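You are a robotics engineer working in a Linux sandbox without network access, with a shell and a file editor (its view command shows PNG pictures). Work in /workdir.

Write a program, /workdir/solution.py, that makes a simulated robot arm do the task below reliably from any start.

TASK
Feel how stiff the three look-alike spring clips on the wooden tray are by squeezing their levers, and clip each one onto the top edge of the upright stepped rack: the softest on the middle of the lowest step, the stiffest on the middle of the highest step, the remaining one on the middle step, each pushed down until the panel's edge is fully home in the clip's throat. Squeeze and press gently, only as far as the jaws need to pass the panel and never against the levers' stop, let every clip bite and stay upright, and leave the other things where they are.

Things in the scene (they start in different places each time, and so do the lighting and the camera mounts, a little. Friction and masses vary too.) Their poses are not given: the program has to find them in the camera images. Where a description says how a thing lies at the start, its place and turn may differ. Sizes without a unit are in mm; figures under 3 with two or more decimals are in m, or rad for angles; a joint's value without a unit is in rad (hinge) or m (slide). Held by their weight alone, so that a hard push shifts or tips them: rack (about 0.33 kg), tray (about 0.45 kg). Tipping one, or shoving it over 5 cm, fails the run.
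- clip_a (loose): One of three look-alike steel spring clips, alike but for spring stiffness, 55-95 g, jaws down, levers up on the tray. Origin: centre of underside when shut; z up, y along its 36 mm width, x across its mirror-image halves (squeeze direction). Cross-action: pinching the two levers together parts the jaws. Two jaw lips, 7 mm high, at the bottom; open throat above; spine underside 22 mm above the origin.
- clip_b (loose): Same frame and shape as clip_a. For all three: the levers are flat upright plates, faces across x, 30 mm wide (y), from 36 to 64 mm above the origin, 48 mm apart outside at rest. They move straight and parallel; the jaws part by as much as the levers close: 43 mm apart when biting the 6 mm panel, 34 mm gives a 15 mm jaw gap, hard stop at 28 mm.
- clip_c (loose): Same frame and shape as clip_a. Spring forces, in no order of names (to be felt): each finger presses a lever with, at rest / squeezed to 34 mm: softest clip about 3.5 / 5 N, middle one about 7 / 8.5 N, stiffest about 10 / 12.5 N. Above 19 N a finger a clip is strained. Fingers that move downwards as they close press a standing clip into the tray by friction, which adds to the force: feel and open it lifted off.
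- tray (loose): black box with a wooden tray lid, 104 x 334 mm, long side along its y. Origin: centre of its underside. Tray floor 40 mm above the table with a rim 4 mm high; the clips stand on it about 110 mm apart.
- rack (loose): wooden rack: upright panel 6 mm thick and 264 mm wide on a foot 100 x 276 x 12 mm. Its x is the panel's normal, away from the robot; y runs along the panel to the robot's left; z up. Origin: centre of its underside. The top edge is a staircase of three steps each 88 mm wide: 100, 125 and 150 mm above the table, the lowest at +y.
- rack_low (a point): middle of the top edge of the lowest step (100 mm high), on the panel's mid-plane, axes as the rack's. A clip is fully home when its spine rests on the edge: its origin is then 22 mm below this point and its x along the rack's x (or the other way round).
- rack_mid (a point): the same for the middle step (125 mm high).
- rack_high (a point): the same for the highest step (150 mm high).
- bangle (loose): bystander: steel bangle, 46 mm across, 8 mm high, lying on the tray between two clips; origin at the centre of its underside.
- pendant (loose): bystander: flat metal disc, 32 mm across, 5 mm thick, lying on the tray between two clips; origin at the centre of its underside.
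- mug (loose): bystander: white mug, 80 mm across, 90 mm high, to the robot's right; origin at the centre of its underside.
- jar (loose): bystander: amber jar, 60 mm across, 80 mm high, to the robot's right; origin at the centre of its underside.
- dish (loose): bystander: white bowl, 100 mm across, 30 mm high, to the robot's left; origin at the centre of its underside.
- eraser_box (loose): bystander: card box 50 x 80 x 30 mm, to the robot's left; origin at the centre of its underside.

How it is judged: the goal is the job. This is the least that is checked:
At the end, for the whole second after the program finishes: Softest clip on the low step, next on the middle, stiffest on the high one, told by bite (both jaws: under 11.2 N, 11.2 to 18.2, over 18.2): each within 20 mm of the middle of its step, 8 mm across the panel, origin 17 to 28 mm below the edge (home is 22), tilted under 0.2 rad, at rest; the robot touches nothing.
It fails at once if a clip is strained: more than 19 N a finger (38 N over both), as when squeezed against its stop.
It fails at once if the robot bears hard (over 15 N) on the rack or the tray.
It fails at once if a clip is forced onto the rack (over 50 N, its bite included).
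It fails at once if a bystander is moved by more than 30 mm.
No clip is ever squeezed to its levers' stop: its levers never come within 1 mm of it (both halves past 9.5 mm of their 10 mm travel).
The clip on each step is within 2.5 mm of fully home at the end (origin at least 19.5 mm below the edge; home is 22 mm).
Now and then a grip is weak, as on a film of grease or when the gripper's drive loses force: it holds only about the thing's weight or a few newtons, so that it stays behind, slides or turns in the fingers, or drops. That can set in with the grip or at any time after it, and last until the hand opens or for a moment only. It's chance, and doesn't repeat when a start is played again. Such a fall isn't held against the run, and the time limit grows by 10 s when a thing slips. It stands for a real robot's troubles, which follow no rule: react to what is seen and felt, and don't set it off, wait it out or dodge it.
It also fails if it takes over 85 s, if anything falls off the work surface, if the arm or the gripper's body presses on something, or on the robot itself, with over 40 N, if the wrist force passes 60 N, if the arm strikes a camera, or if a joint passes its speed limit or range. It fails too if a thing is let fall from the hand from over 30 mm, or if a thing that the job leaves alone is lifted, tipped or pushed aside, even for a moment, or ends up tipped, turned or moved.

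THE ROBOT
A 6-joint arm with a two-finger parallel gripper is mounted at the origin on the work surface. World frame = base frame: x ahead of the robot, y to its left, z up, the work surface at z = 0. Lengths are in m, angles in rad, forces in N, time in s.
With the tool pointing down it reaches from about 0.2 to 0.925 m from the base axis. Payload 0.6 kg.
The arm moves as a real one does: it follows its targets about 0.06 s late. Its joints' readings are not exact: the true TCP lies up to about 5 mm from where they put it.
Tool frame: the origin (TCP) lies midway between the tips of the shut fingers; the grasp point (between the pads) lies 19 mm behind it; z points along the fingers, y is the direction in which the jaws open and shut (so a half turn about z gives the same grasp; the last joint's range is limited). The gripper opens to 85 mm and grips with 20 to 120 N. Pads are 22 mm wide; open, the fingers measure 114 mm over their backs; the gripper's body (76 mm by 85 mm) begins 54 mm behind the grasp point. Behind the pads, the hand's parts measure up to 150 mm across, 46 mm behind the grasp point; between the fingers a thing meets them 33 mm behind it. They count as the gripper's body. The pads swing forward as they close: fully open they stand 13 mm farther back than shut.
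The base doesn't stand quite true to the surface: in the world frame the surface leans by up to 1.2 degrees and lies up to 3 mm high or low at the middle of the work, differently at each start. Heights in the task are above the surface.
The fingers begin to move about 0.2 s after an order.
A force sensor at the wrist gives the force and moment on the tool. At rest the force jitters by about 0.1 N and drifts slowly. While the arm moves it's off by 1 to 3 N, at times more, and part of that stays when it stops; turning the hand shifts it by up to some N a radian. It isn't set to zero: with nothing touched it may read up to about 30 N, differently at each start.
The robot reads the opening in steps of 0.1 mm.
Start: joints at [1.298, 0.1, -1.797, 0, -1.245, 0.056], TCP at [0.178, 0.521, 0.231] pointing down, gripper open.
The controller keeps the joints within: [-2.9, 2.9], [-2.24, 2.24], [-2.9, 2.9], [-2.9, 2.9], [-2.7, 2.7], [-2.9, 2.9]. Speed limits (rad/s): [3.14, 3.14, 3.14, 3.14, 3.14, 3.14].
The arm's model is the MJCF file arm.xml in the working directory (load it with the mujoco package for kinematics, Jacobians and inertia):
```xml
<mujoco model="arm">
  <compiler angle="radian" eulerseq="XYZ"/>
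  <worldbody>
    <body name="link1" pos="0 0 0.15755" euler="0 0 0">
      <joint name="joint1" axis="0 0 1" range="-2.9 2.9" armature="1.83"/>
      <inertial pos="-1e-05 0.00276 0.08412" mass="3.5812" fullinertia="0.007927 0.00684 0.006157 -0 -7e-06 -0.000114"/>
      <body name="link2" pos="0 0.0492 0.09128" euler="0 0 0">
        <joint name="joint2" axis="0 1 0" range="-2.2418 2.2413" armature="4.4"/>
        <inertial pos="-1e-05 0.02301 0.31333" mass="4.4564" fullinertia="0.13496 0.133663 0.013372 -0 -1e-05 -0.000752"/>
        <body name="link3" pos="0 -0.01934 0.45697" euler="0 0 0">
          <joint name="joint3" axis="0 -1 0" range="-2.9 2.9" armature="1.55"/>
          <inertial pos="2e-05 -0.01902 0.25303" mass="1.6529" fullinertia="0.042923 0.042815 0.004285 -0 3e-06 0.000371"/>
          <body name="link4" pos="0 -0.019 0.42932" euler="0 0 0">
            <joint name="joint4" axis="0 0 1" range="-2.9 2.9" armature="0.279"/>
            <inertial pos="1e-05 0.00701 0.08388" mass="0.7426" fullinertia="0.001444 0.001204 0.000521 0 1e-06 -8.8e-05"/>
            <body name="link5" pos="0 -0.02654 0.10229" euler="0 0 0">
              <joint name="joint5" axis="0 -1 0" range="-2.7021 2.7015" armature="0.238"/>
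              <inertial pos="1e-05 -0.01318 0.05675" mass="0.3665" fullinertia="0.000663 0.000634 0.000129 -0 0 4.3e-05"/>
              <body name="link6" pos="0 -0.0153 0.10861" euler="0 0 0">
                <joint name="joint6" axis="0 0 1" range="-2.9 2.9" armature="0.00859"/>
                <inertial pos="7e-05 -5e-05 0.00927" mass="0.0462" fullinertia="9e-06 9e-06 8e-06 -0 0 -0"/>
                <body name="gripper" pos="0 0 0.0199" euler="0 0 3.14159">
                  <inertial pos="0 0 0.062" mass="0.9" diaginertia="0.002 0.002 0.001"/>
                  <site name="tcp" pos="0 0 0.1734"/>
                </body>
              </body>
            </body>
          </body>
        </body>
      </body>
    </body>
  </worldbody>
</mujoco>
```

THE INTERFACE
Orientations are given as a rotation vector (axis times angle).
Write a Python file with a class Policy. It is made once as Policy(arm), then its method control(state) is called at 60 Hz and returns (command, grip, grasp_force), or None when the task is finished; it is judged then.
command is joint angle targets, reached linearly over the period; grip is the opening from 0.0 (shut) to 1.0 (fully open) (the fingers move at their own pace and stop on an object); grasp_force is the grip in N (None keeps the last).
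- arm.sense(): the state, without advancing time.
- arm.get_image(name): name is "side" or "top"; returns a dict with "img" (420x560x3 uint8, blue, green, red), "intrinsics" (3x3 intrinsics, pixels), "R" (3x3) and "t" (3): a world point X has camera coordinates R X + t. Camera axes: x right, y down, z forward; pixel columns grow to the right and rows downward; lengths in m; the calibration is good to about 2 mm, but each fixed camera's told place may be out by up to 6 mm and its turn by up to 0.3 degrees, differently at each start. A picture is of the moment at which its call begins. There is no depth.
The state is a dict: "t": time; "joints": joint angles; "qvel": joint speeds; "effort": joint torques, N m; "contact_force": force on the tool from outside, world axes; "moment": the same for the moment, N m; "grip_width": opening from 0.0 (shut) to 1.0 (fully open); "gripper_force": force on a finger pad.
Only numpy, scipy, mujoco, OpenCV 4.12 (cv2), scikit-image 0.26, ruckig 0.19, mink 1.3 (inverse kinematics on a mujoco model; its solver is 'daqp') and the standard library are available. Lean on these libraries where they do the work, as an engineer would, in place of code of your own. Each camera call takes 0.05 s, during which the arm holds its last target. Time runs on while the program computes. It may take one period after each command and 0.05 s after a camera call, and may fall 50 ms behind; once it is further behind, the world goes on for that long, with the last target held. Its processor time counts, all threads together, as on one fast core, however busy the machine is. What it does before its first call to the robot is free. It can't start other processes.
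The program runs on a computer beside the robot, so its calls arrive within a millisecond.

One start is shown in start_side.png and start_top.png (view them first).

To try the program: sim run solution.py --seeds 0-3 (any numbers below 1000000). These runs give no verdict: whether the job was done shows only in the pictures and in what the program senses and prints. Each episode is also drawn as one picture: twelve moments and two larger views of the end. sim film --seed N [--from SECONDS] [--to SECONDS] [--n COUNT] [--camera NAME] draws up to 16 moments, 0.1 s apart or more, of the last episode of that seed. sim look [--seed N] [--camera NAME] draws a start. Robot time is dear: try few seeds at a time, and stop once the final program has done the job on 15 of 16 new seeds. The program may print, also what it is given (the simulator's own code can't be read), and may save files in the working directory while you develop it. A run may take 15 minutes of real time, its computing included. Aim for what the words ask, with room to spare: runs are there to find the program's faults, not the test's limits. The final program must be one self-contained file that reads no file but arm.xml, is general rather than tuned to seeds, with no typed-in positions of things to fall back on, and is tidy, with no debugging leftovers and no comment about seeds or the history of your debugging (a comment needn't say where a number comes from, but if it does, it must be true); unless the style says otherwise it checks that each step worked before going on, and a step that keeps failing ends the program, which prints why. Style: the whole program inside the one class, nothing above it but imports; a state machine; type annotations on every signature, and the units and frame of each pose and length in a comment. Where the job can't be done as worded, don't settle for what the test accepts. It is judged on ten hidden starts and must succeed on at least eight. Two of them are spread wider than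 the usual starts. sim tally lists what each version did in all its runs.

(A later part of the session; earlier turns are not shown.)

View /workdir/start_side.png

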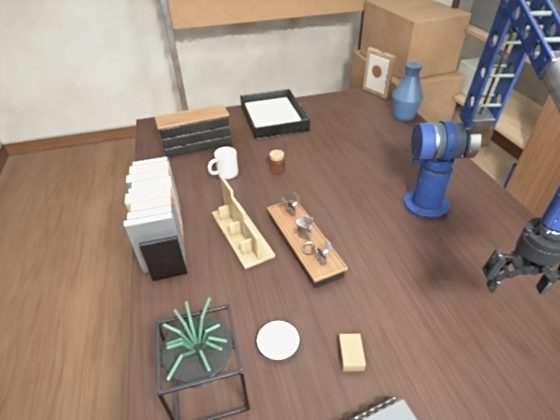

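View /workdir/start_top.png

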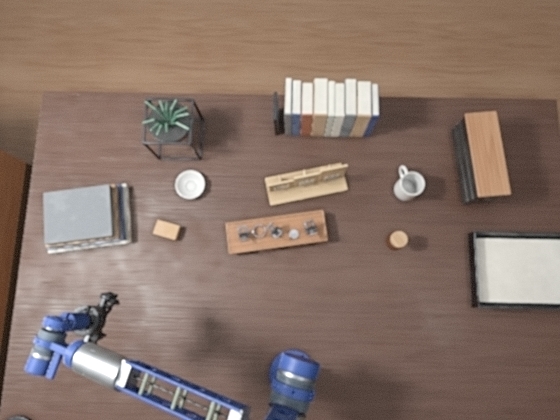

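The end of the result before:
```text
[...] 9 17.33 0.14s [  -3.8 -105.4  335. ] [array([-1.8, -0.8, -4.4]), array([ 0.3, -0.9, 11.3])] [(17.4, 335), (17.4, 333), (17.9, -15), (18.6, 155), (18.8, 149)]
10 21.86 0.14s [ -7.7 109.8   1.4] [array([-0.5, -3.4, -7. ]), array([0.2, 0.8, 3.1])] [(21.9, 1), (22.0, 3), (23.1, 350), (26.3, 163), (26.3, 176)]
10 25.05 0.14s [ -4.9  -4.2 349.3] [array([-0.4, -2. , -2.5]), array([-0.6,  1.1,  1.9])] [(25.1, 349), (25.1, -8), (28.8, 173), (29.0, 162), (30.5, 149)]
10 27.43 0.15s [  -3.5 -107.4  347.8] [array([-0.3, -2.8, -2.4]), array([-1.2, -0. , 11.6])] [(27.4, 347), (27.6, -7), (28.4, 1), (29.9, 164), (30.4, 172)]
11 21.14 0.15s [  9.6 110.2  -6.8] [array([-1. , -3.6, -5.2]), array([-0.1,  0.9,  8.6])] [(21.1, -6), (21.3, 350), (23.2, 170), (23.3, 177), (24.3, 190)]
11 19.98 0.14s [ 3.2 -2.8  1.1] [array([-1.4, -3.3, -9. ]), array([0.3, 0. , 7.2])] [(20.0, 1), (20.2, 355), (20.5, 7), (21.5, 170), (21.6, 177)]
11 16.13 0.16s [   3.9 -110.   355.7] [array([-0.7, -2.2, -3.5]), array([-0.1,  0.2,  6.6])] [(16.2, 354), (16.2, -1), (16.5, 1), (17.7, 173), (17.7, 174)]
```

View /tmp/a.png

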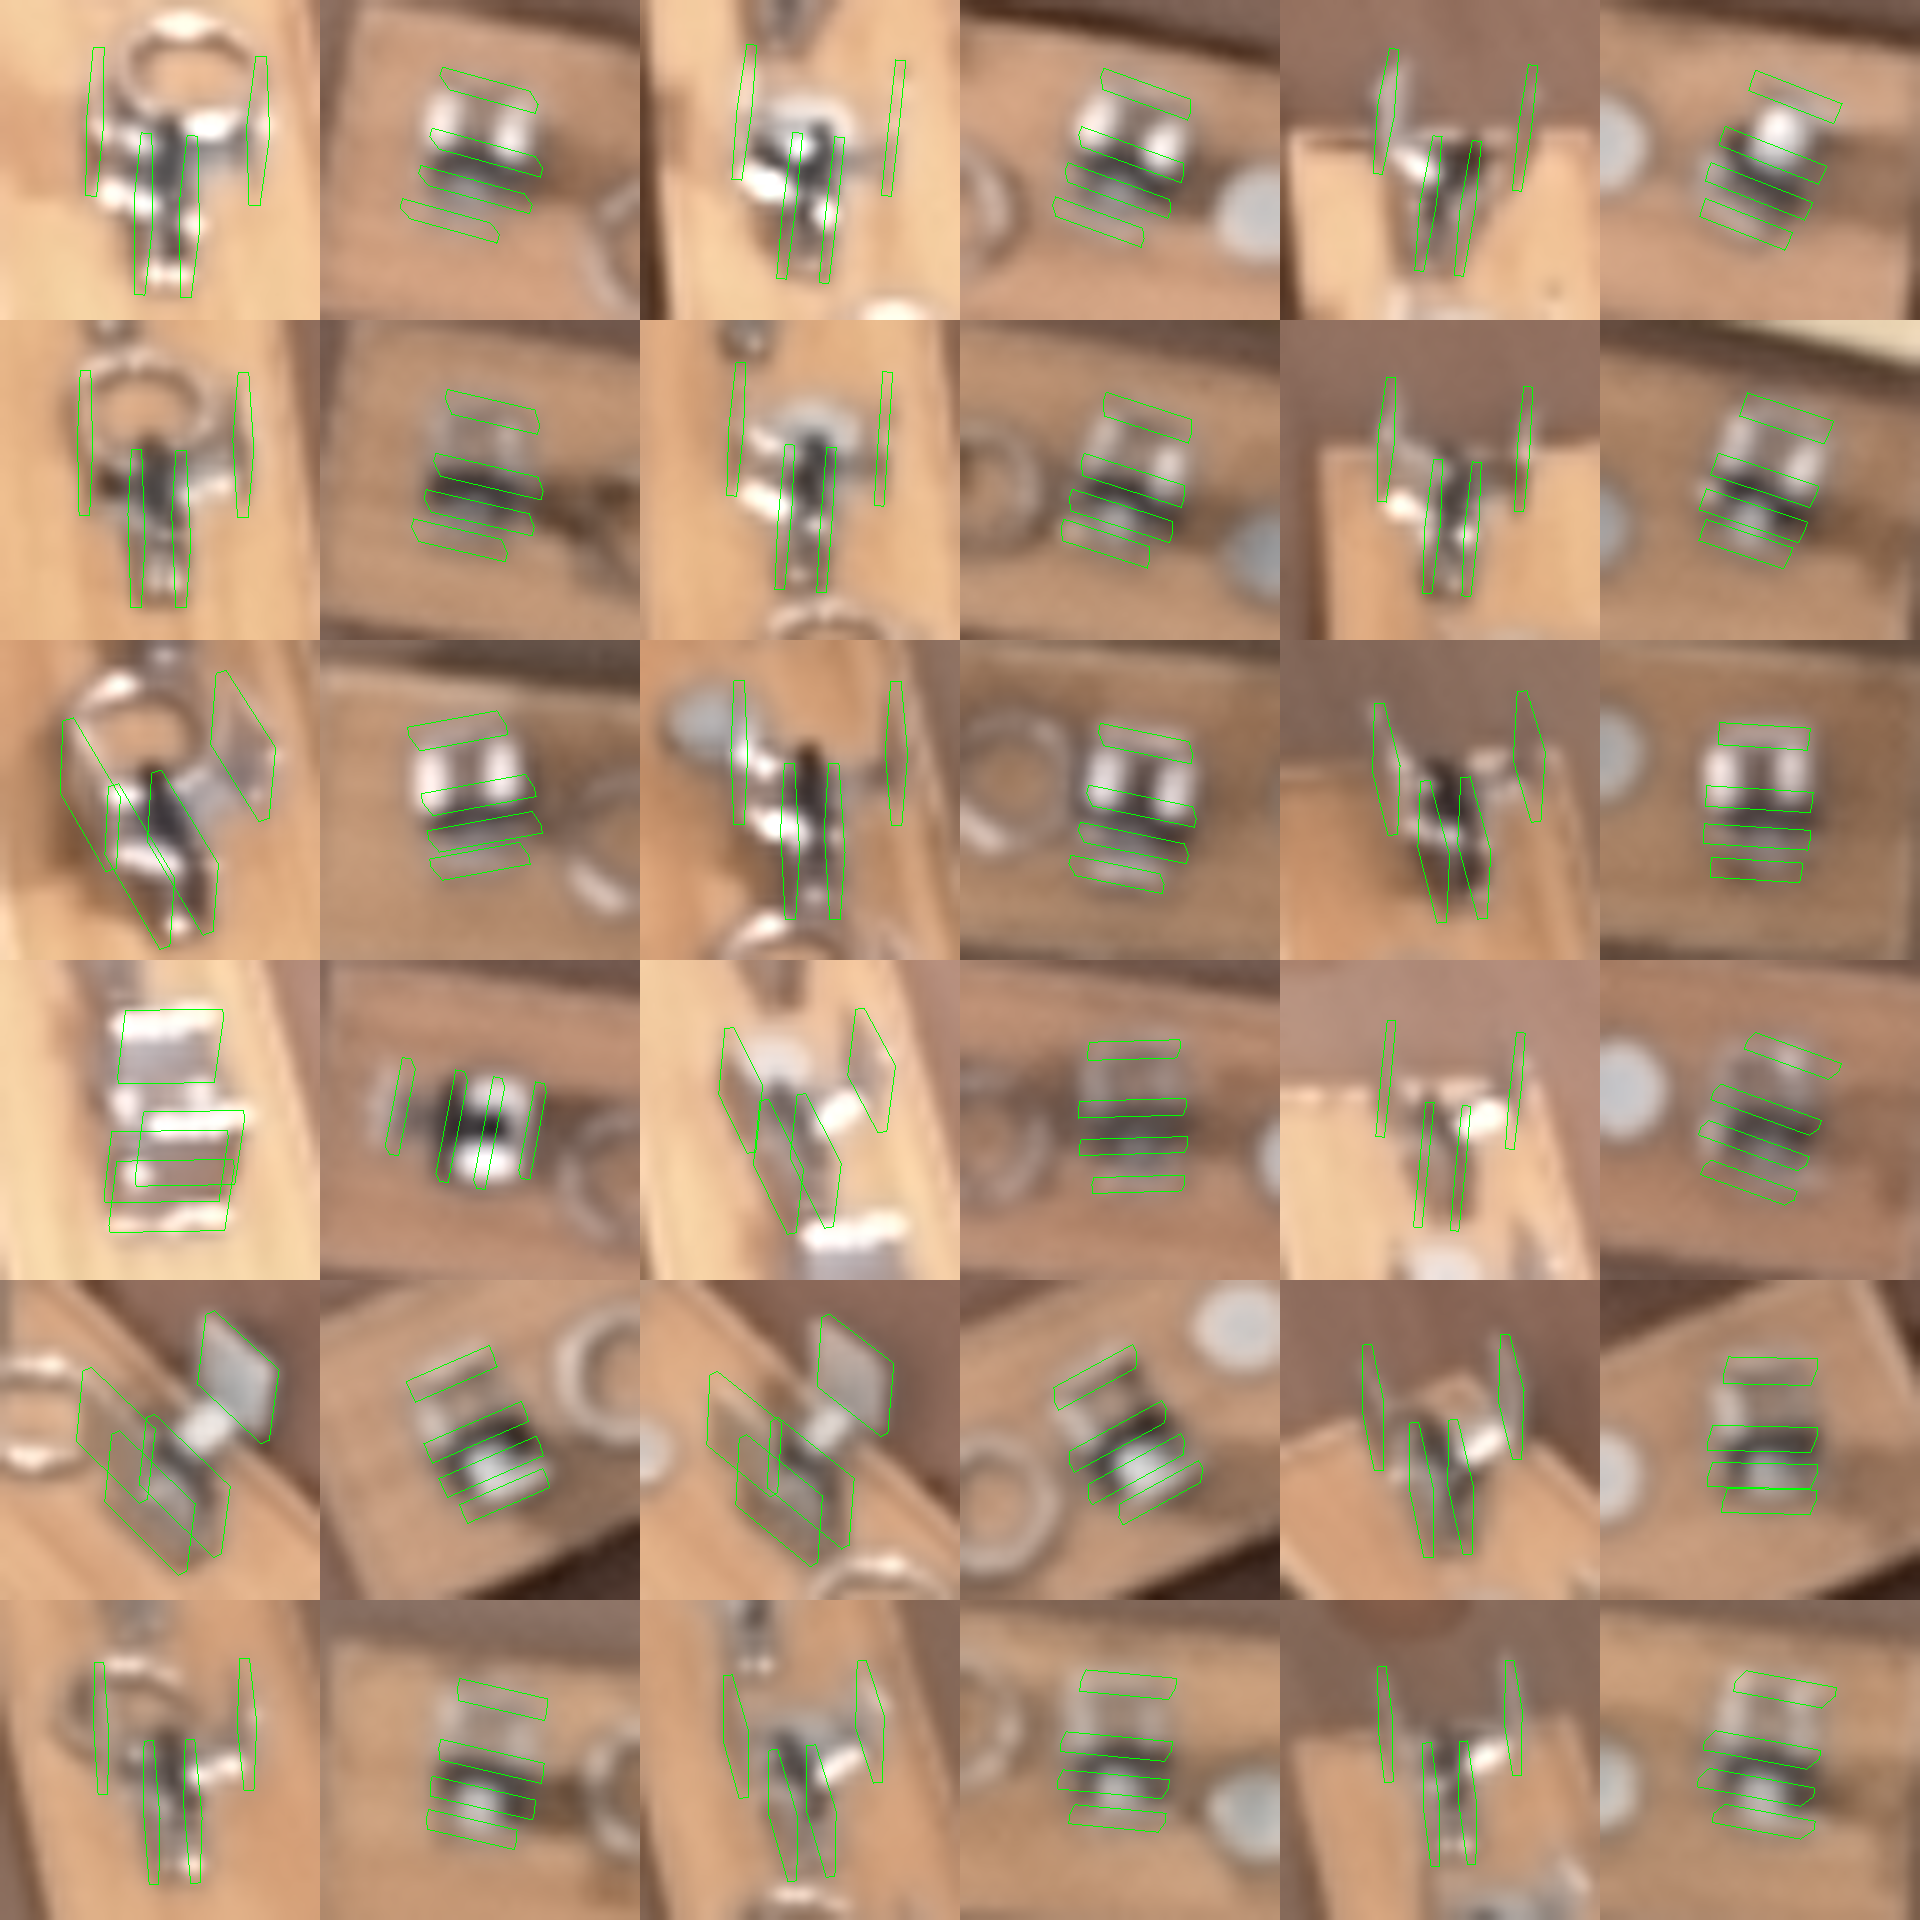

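```bash
cd /workdir; cat > dev/p5.py <<'E'
from p4 import *
import p4
D=[]
for i in range(12):
    C=scene(i);prep(C)
    for y in(.11,0,-.11):
        cst,x,P,R=find(C,y);D.append([P,x])
th=dict(bw=8,bh=28,sw=5,st=32,sy=17,lt=3,ax=4,az=30,ez=37,y0=6,y1=14,y2=6,at=2.5,s1=.55,sh=0.,s2=1.15,lam=.05,spine=.35,pri=.8,mo=0.,lm=.3,by=18,lo=24,ly=15,lz=64)
step=dict(bw=.7,bh=1.5,sw=1,st=1.5,sy=1.5,lt=.7,ax=1.5,az=1,ez=1,y0=1,y1=1,y2=1,at=.7,s1=.1,sh=.3,s2=.1,spine=.08,pri=.1,mo=.08)
def shape(t):
    bw,bh,lt,by,lo,ly,lz=[t[k] for k in'bw bh lt by lo ly lz'.split()]
    return np.array([box((-bw,-by,0),(3-bw,by,bh)),box((bw-3,-by,0),(bw,by,bh)),box((3-bw,-17.5,0),(bw-3,17.5,7)),box((-t['sw'],-t['sy'],22),(t['sw'],t['sy'],t['st'])),
  box((-lo,-ly,36),(lt-lo,ly,lz)),box((lo-lt,-ly,36),(lo,ly,lz)),bar((t['ax'],t['az']),(22,t['ez']),t['at'],t['y0'],t['y1']),bar((t['ax'],t['az']),(22,t['ez']),t['at'],-t['y1'],-t['y0']),bar((-t['ax'],t['az']),(-22,t['ez']),t['at'],-t['y2'],t['y2'])])
def resid(pa,parts,show=False):
    t=th;c,o,F,B,W=pa
    A=cover(paint(c,parts,o,S),NL)
    A2=cv2.GaussianBlur(A,(7,7),t['s2']).reshape(-1,NL);A1=cv2.GaussianBlur(A,(5,5),t['s1']).reshape(-1,NL);A1=A1+t['sh']*(A1-A2)
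    PRI=np.full(NL-1,t['pri']);PRI[9:12]=t['spine'];w=W.ravel()[:,None]
    X1=A1[:,1:]*w*WY;X2=A2[:,1:]*w
    y1=(F[...,0].ravel()-A1[:,0]*B[...,0].ravel())*w[:,0]*WY-X1@PRI
    y2=(F[...,1].ravel()-A2[:,0]*B[...,1].ravel())*w[:,0]-X2@(PRI*(1-t['mo']))
    I=np.eye(NL-1);g=1-t['mo'];G1=X1.T@X1;G2=X2.T@X2
    b=np.linalg.solve(np.block([[G1+g*g*G2+t['lam']*I,g*G2],[g*G2,G2+t['lm']*I]]),np.r_[X1.T@y1+g*X2.T@y2,X2.T@y2]);b1,b2=b[:NL-1],b[NL-1:]
    r=np.r_[y1-X1@b1,y2-X2@(g*b1+b2)]
    if show: return r.reshape(2*S,S)
    return np.r_[r/(1+(r/.08)**2)**.25,b1*t['lam']**.5,b2*t['lm']**.5]
p4.resid=resid
def total():
    p4.CLIP=shape(th);return sum((resid(p,p4.place(x))**2).sum() for P,x in D for p in P)
def report():
    E=np.array([[(refine([p],x,8)[1]-x)*[1e3,1e3,57.3] for p in P] for P,x in D]);d=E[:,0]-E[:,1];print('side-top',d.mean(0).round(1),d.std(0).round(1))
for it in range(4):
    total()
    for d in D:d[1]=refine(d[0],d[1])[1]
    c0=total();print(c0);report()
    for k in step:
        for s in(1,-1):
            for n in range(3):
                th[k]+=s*step[k];c=total()
                if c<c0 and th['s1']>.2:c0=c
                else: th[k]-=s*step[k];break
    print({k:round(v,2) for k,v in th.items()})
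total();report()
L=[]
for P,x in D[::3]:
  for p in P:
    L.append(cv2.resize(np.hstack([np.vstack([p[2][...,0],p[2][...,1]])*150,128+300*resid(p,p4.place(x),True)]),None,fx=5,fy=5,interpolation=cv2.INTER_NEAREST))
cv2.imwrite('/tmp/a.png',grid(L,6))
pickle.dump(th,open('/tmp/th.pkl','wb'))
E
time OMP_NUM_THREADS=1 python3 dev/p5.py
```

View /tmp/a.png

```text
496.9929704174515
side-top [-0.1 -1.1 -1.7] [1.1 2.3 4.3]
{'bw': 7.3, 'bh': 32.5, 'sw': 5, 'st': 32.0, 'sy': 12.5, 'lt': 2.3, 'ax': 4.0, 'az': 30, 'ez': 37, 'y0': 7, 'y1': 16, 'y2': 6, 'at': 2.5, 's1': 0.85, 'sh': -0.9, 's2': 1.35, 'lam': 0.05, 'spine': 0.51, 'pri': 0.7, 'mo': 0.24, 'lm': 0.3, 'by': 18, 'lo': 24, 'ly': 15, 'lz': 64}
458.04400478043294
side-top [ 0.6 -0.5 -0.5] [1.2 2.1 4.1]
{'bw': 8.0, 'bh': 37.0, 'sw': 5, 'st': 32.0, 'sy': 11.0, 'lt': 3.0, 'ax': 4.0, 'az': 28, 'ez': 39, 'y0': 6, 'y1': 16, 'y2': 7, 'at': 3.9, 's1': 0.55, 'sh': -0.9, 's2': 1.25, 'lam': 0.05, 'spine': 0.43, 'pri': 0.8, 'mo': 0.4, 'lm': 0.3, 'by': 18, 'lo': 24, 'ly': 15, 'lz': 64}
447.18095660699083
side-top [ 0.1 -0.8 -0.4] [1.2 2.3 4.7]
{'bw': 8.0, 'bh': 41.5, 'sw': 5, 'st': 32.0, 'sy': 12.5, 'lt': 3.0, 'ax': 4.0, 'az': 28, 'ez': 39, 'y0': 6, 'y1': 16, 'y2': 7, 'at': 3.9, 's1': 0.55, 'sh': -0.9, 's2': 1.25, 'lam': 0.05, 'spine': 0.43, 'pri': 0.8, 'mo': 0.4, 'lm': 0.3, 'by': 18, 'lo': 24, 'ly': 15, 'lz': 64}
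446.0997651871163
side-top [ 0.2 -0.4 -0.1] [0.9 2.2 4.4]
{'bw': 8.7, 'bh': 43.0, 'sw': 5, 'st': 32.0, 'sy': 12.5, 'lt': 3.0, 'ax': 4.0, 'az': 28, 'ez': 39, 'y0': 6, 'y1': 16, 'y2': 7, 'at': 3.9, 's1': 0.55, 'sh': -0.9, 's2': 1.15, 'lam': 0.05, 'spine': 0.43, 'pri': 0.8, 'mo': 0.4, 'lm': 0.3, 'by': 18, 'lo': 24, 'ly': 15, 'lz': 64}
side-top [-0.  -0.4  0.1] [1.1 2.3 4.9]

real	0m27.098s
user	0m26.855s
sys	0m0.176s
```

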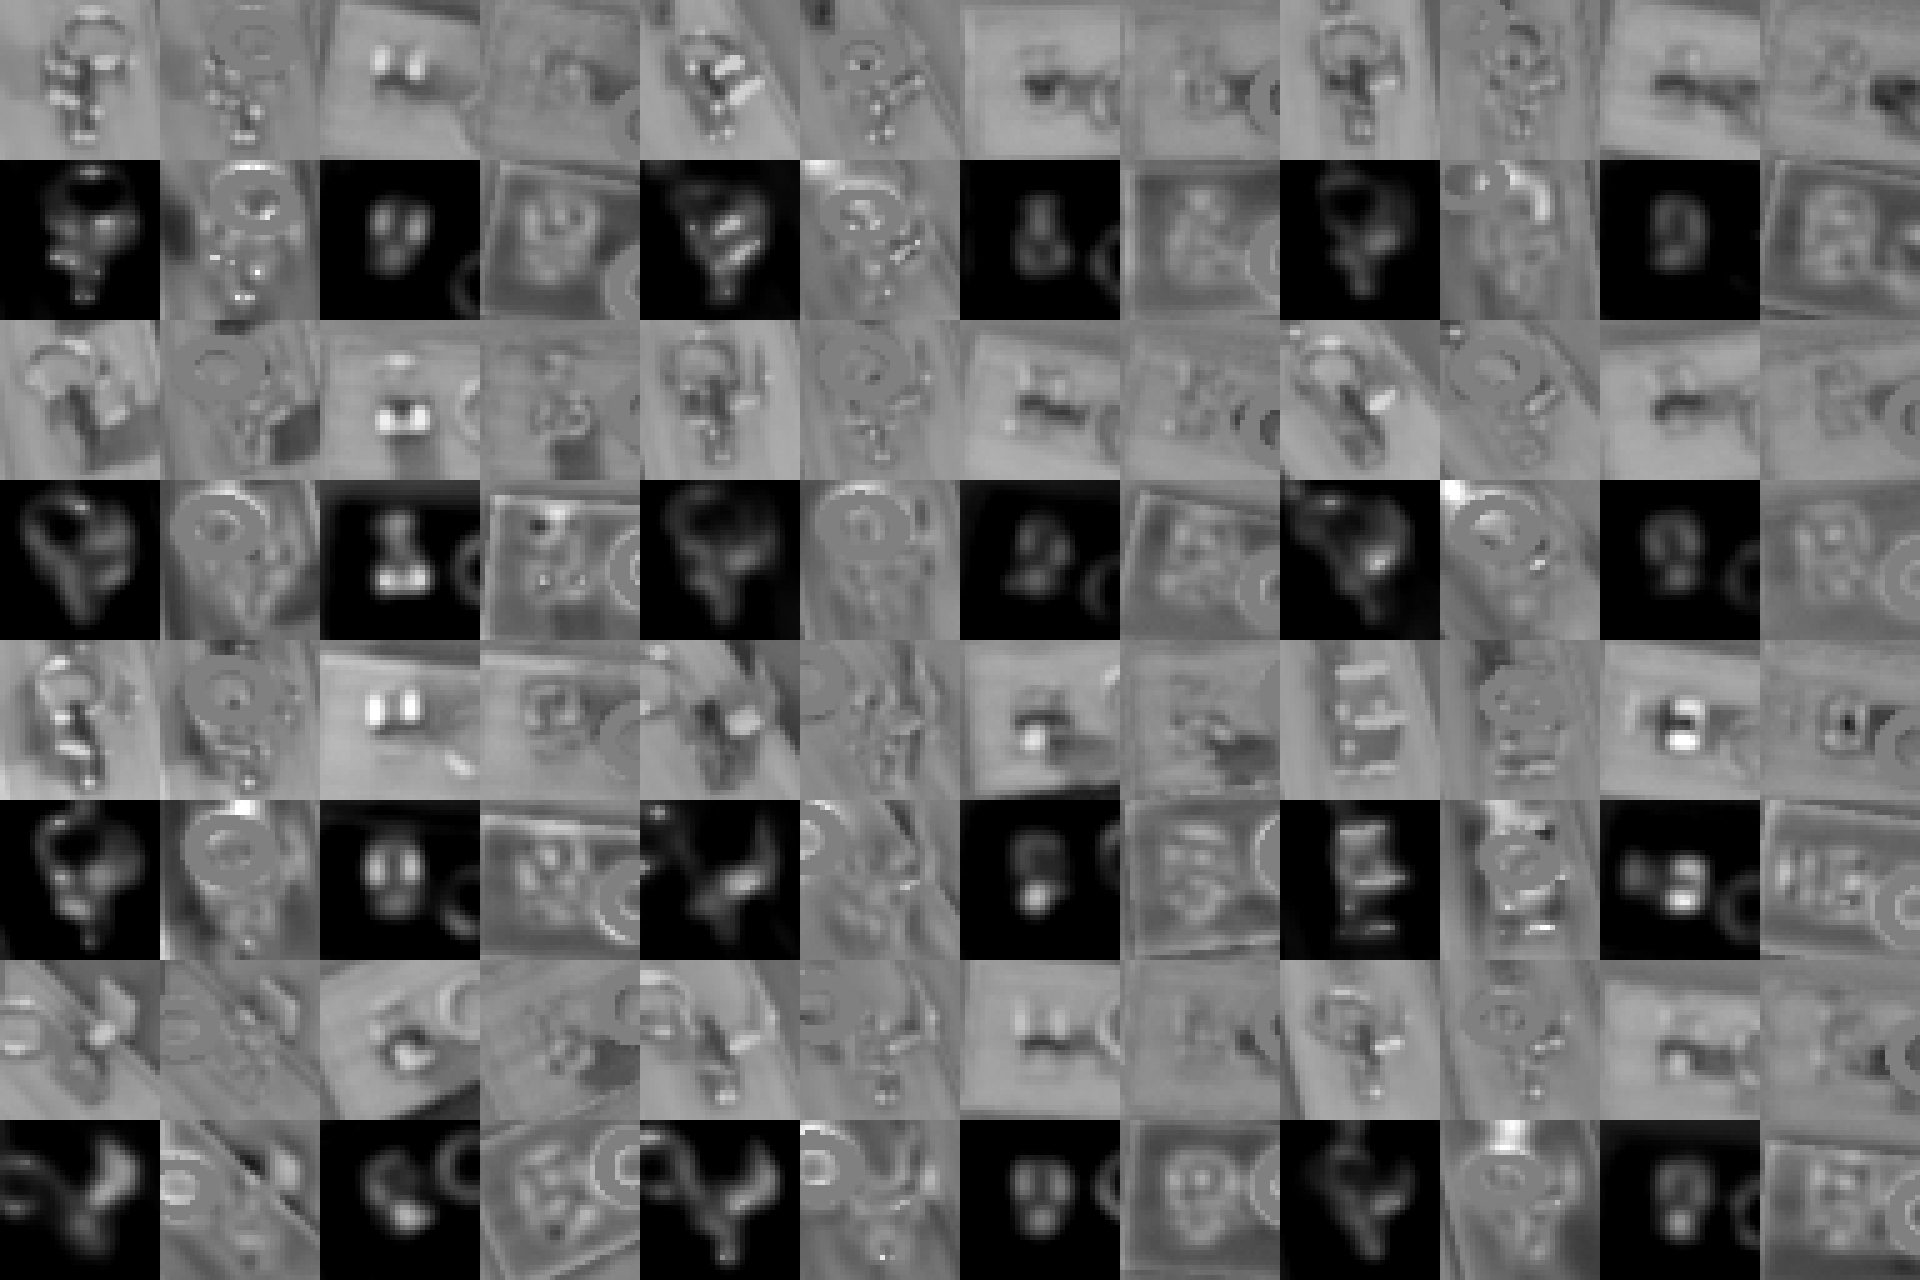

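```bash
cd /workdir; cat > dev/p6.py <<'E'
from p4 import *
import mujoco
m=mujoco.MjModel.from_xml_path('/workdir/arm.xml');d=mujoco.MjData(m)
def fk(q):
    d.qpos[:]=q;mujoco.mj_kinematics(m,d);return d.site_xmat[0].reshape(3,3)@np.array([[0,1,0],[1,0,0],[0,0,-1.]]),d.site_xpos[0].copy()
def hand(w):
    Fj=np.array([w/2+7.7,101.7-np.sqrt(57.5**2-(w/2-5.5)**2)]);z0=Fj[1]-44.5;K=Fj+(18,6.5);D=np.array([30.6,107.7])
    v=K-D;l=np.hypot(*v);a=(32.1**2-50**2+l*l)/(2*l);J=D+v/l*a+np.array([-v[1],v[0]])/l*np.sqrt(32.1**2-a*a)
    if w==34: print(Fj,K,J,z0)
    ex=lambda a,b,e:(a-(b-a)/np.hypot(*(b-a))*e,b+(b-a)/np.hypot(*(b-a))*e)
    h=[box((w/2,-11,z0),(w/2+7.5,11,z0+37.5)),box((w/2+7.5,-7.5,z0+5),(w/2+13,7.5,Fj[1])),bar(*ex(Fj,K,4),11,-7.5,7.5),bar(*ex(np.array([13.2,101.7]),Fj,4),12,-18,18),bar(*ex(K,J,4),11,-13,13),bar(*ex(D,J,2),12,-8,8)]
    return np.array(h+[b*[-1,1,1] for b in h]+[box((-36,-28,90),(36,28,125))])
def hfit(c,im,bg,parts,ctr,S,show):
    o=np.round(proj(c,ctr)).astype(int)-S//2;sl=np.s_[o[1]:o[1]+S,o[0]:o[0]+S]
    N=1+3*len(parts)
    A=cover(paint(c,parts,o,S),N);A1=blur(A,.7);A2=blur(A,1.2)
    ft=lambda i:np.dstack([i@LUM,i[...,2]-i[...,0]]).astype(np.float32)
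    F,B=ft(im),ft(bg)
    W=blur(cv2.dilate((A[...,0]<.9).astype(np.float32),np.ones((5,5))),1)
    return o,A,F,B
if __name__=='__main__':
  L=[]
  for f,ks in(('ex2',[(5,'side'),(6,'side'),(8,'side')]),('ex1_keep',[(2,'side'),(2,'top'),(10,'side')])):
    log,pics=pickle.load(open(f'/workdir/data/{f}.pkl','rb'))
    for k,n in ks:
        p=pics[k];c=p[n][0];im=np.mean([x['img'] for x in p[n]],0).astype(np.float32);R,t=fk(p['st']['joints']);H=hand(round(p['st']['grip_width']*85))@R.T+t
        S=150 if f=='ex2' else 75;z=600/S
        bg=pics[0][n][0]['img'].astype(np.float32)
        o=np.round(proj(c,t+R[:,2]*.055)).astype(int)-S//2
        a=1-cover(paint(c,H,o,S),1+3*len(H))[...,0]
        g=np.clip(1-(im[...,2]-im[...,0])/25,0,1)[o[1]-10:o[1]+S+10,o[0]-10:o[0]+S+10]
        s=cv2.resize(cv2.matchTemplate(g,a-blur(a,3),cv2.TM_CCORR),None,fx=5,fy=5,interpolation=cv2.INTER_CUBIC);sh=(np.array(cv2.minMaxLoc(s)[3])-2)/5-10;print(sh)
        g=cv2.resize(im[o[1]:o[1]+S,o[0]:o[0]+S],None,fx=z,fy=z,interpolation=cv2.INTER_CUBIC)
        for b in H: cv2.polylines(g,[cv2.convexHull(np.int32(((proj(c,b)+sh-o+.5)*z-.5)*16))],True,(0,255,0),1,8,4)
        L.append(g)
  cv2.imwrite('/tmp/a.png',grid(L,3))
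E
python3 dev/p6.py
```

View /tmp/a.png

```text
[24.7        45.36173592] [42.7        51.86173592] [61.28634531 98.27884233] 0.8617359159869054
[1.6 2.6]
[1.2 1.8]
[1.8 0.4]
[1.4 0.6]
[-0.4 -1.6]
[ 1.6 -0.8]
```

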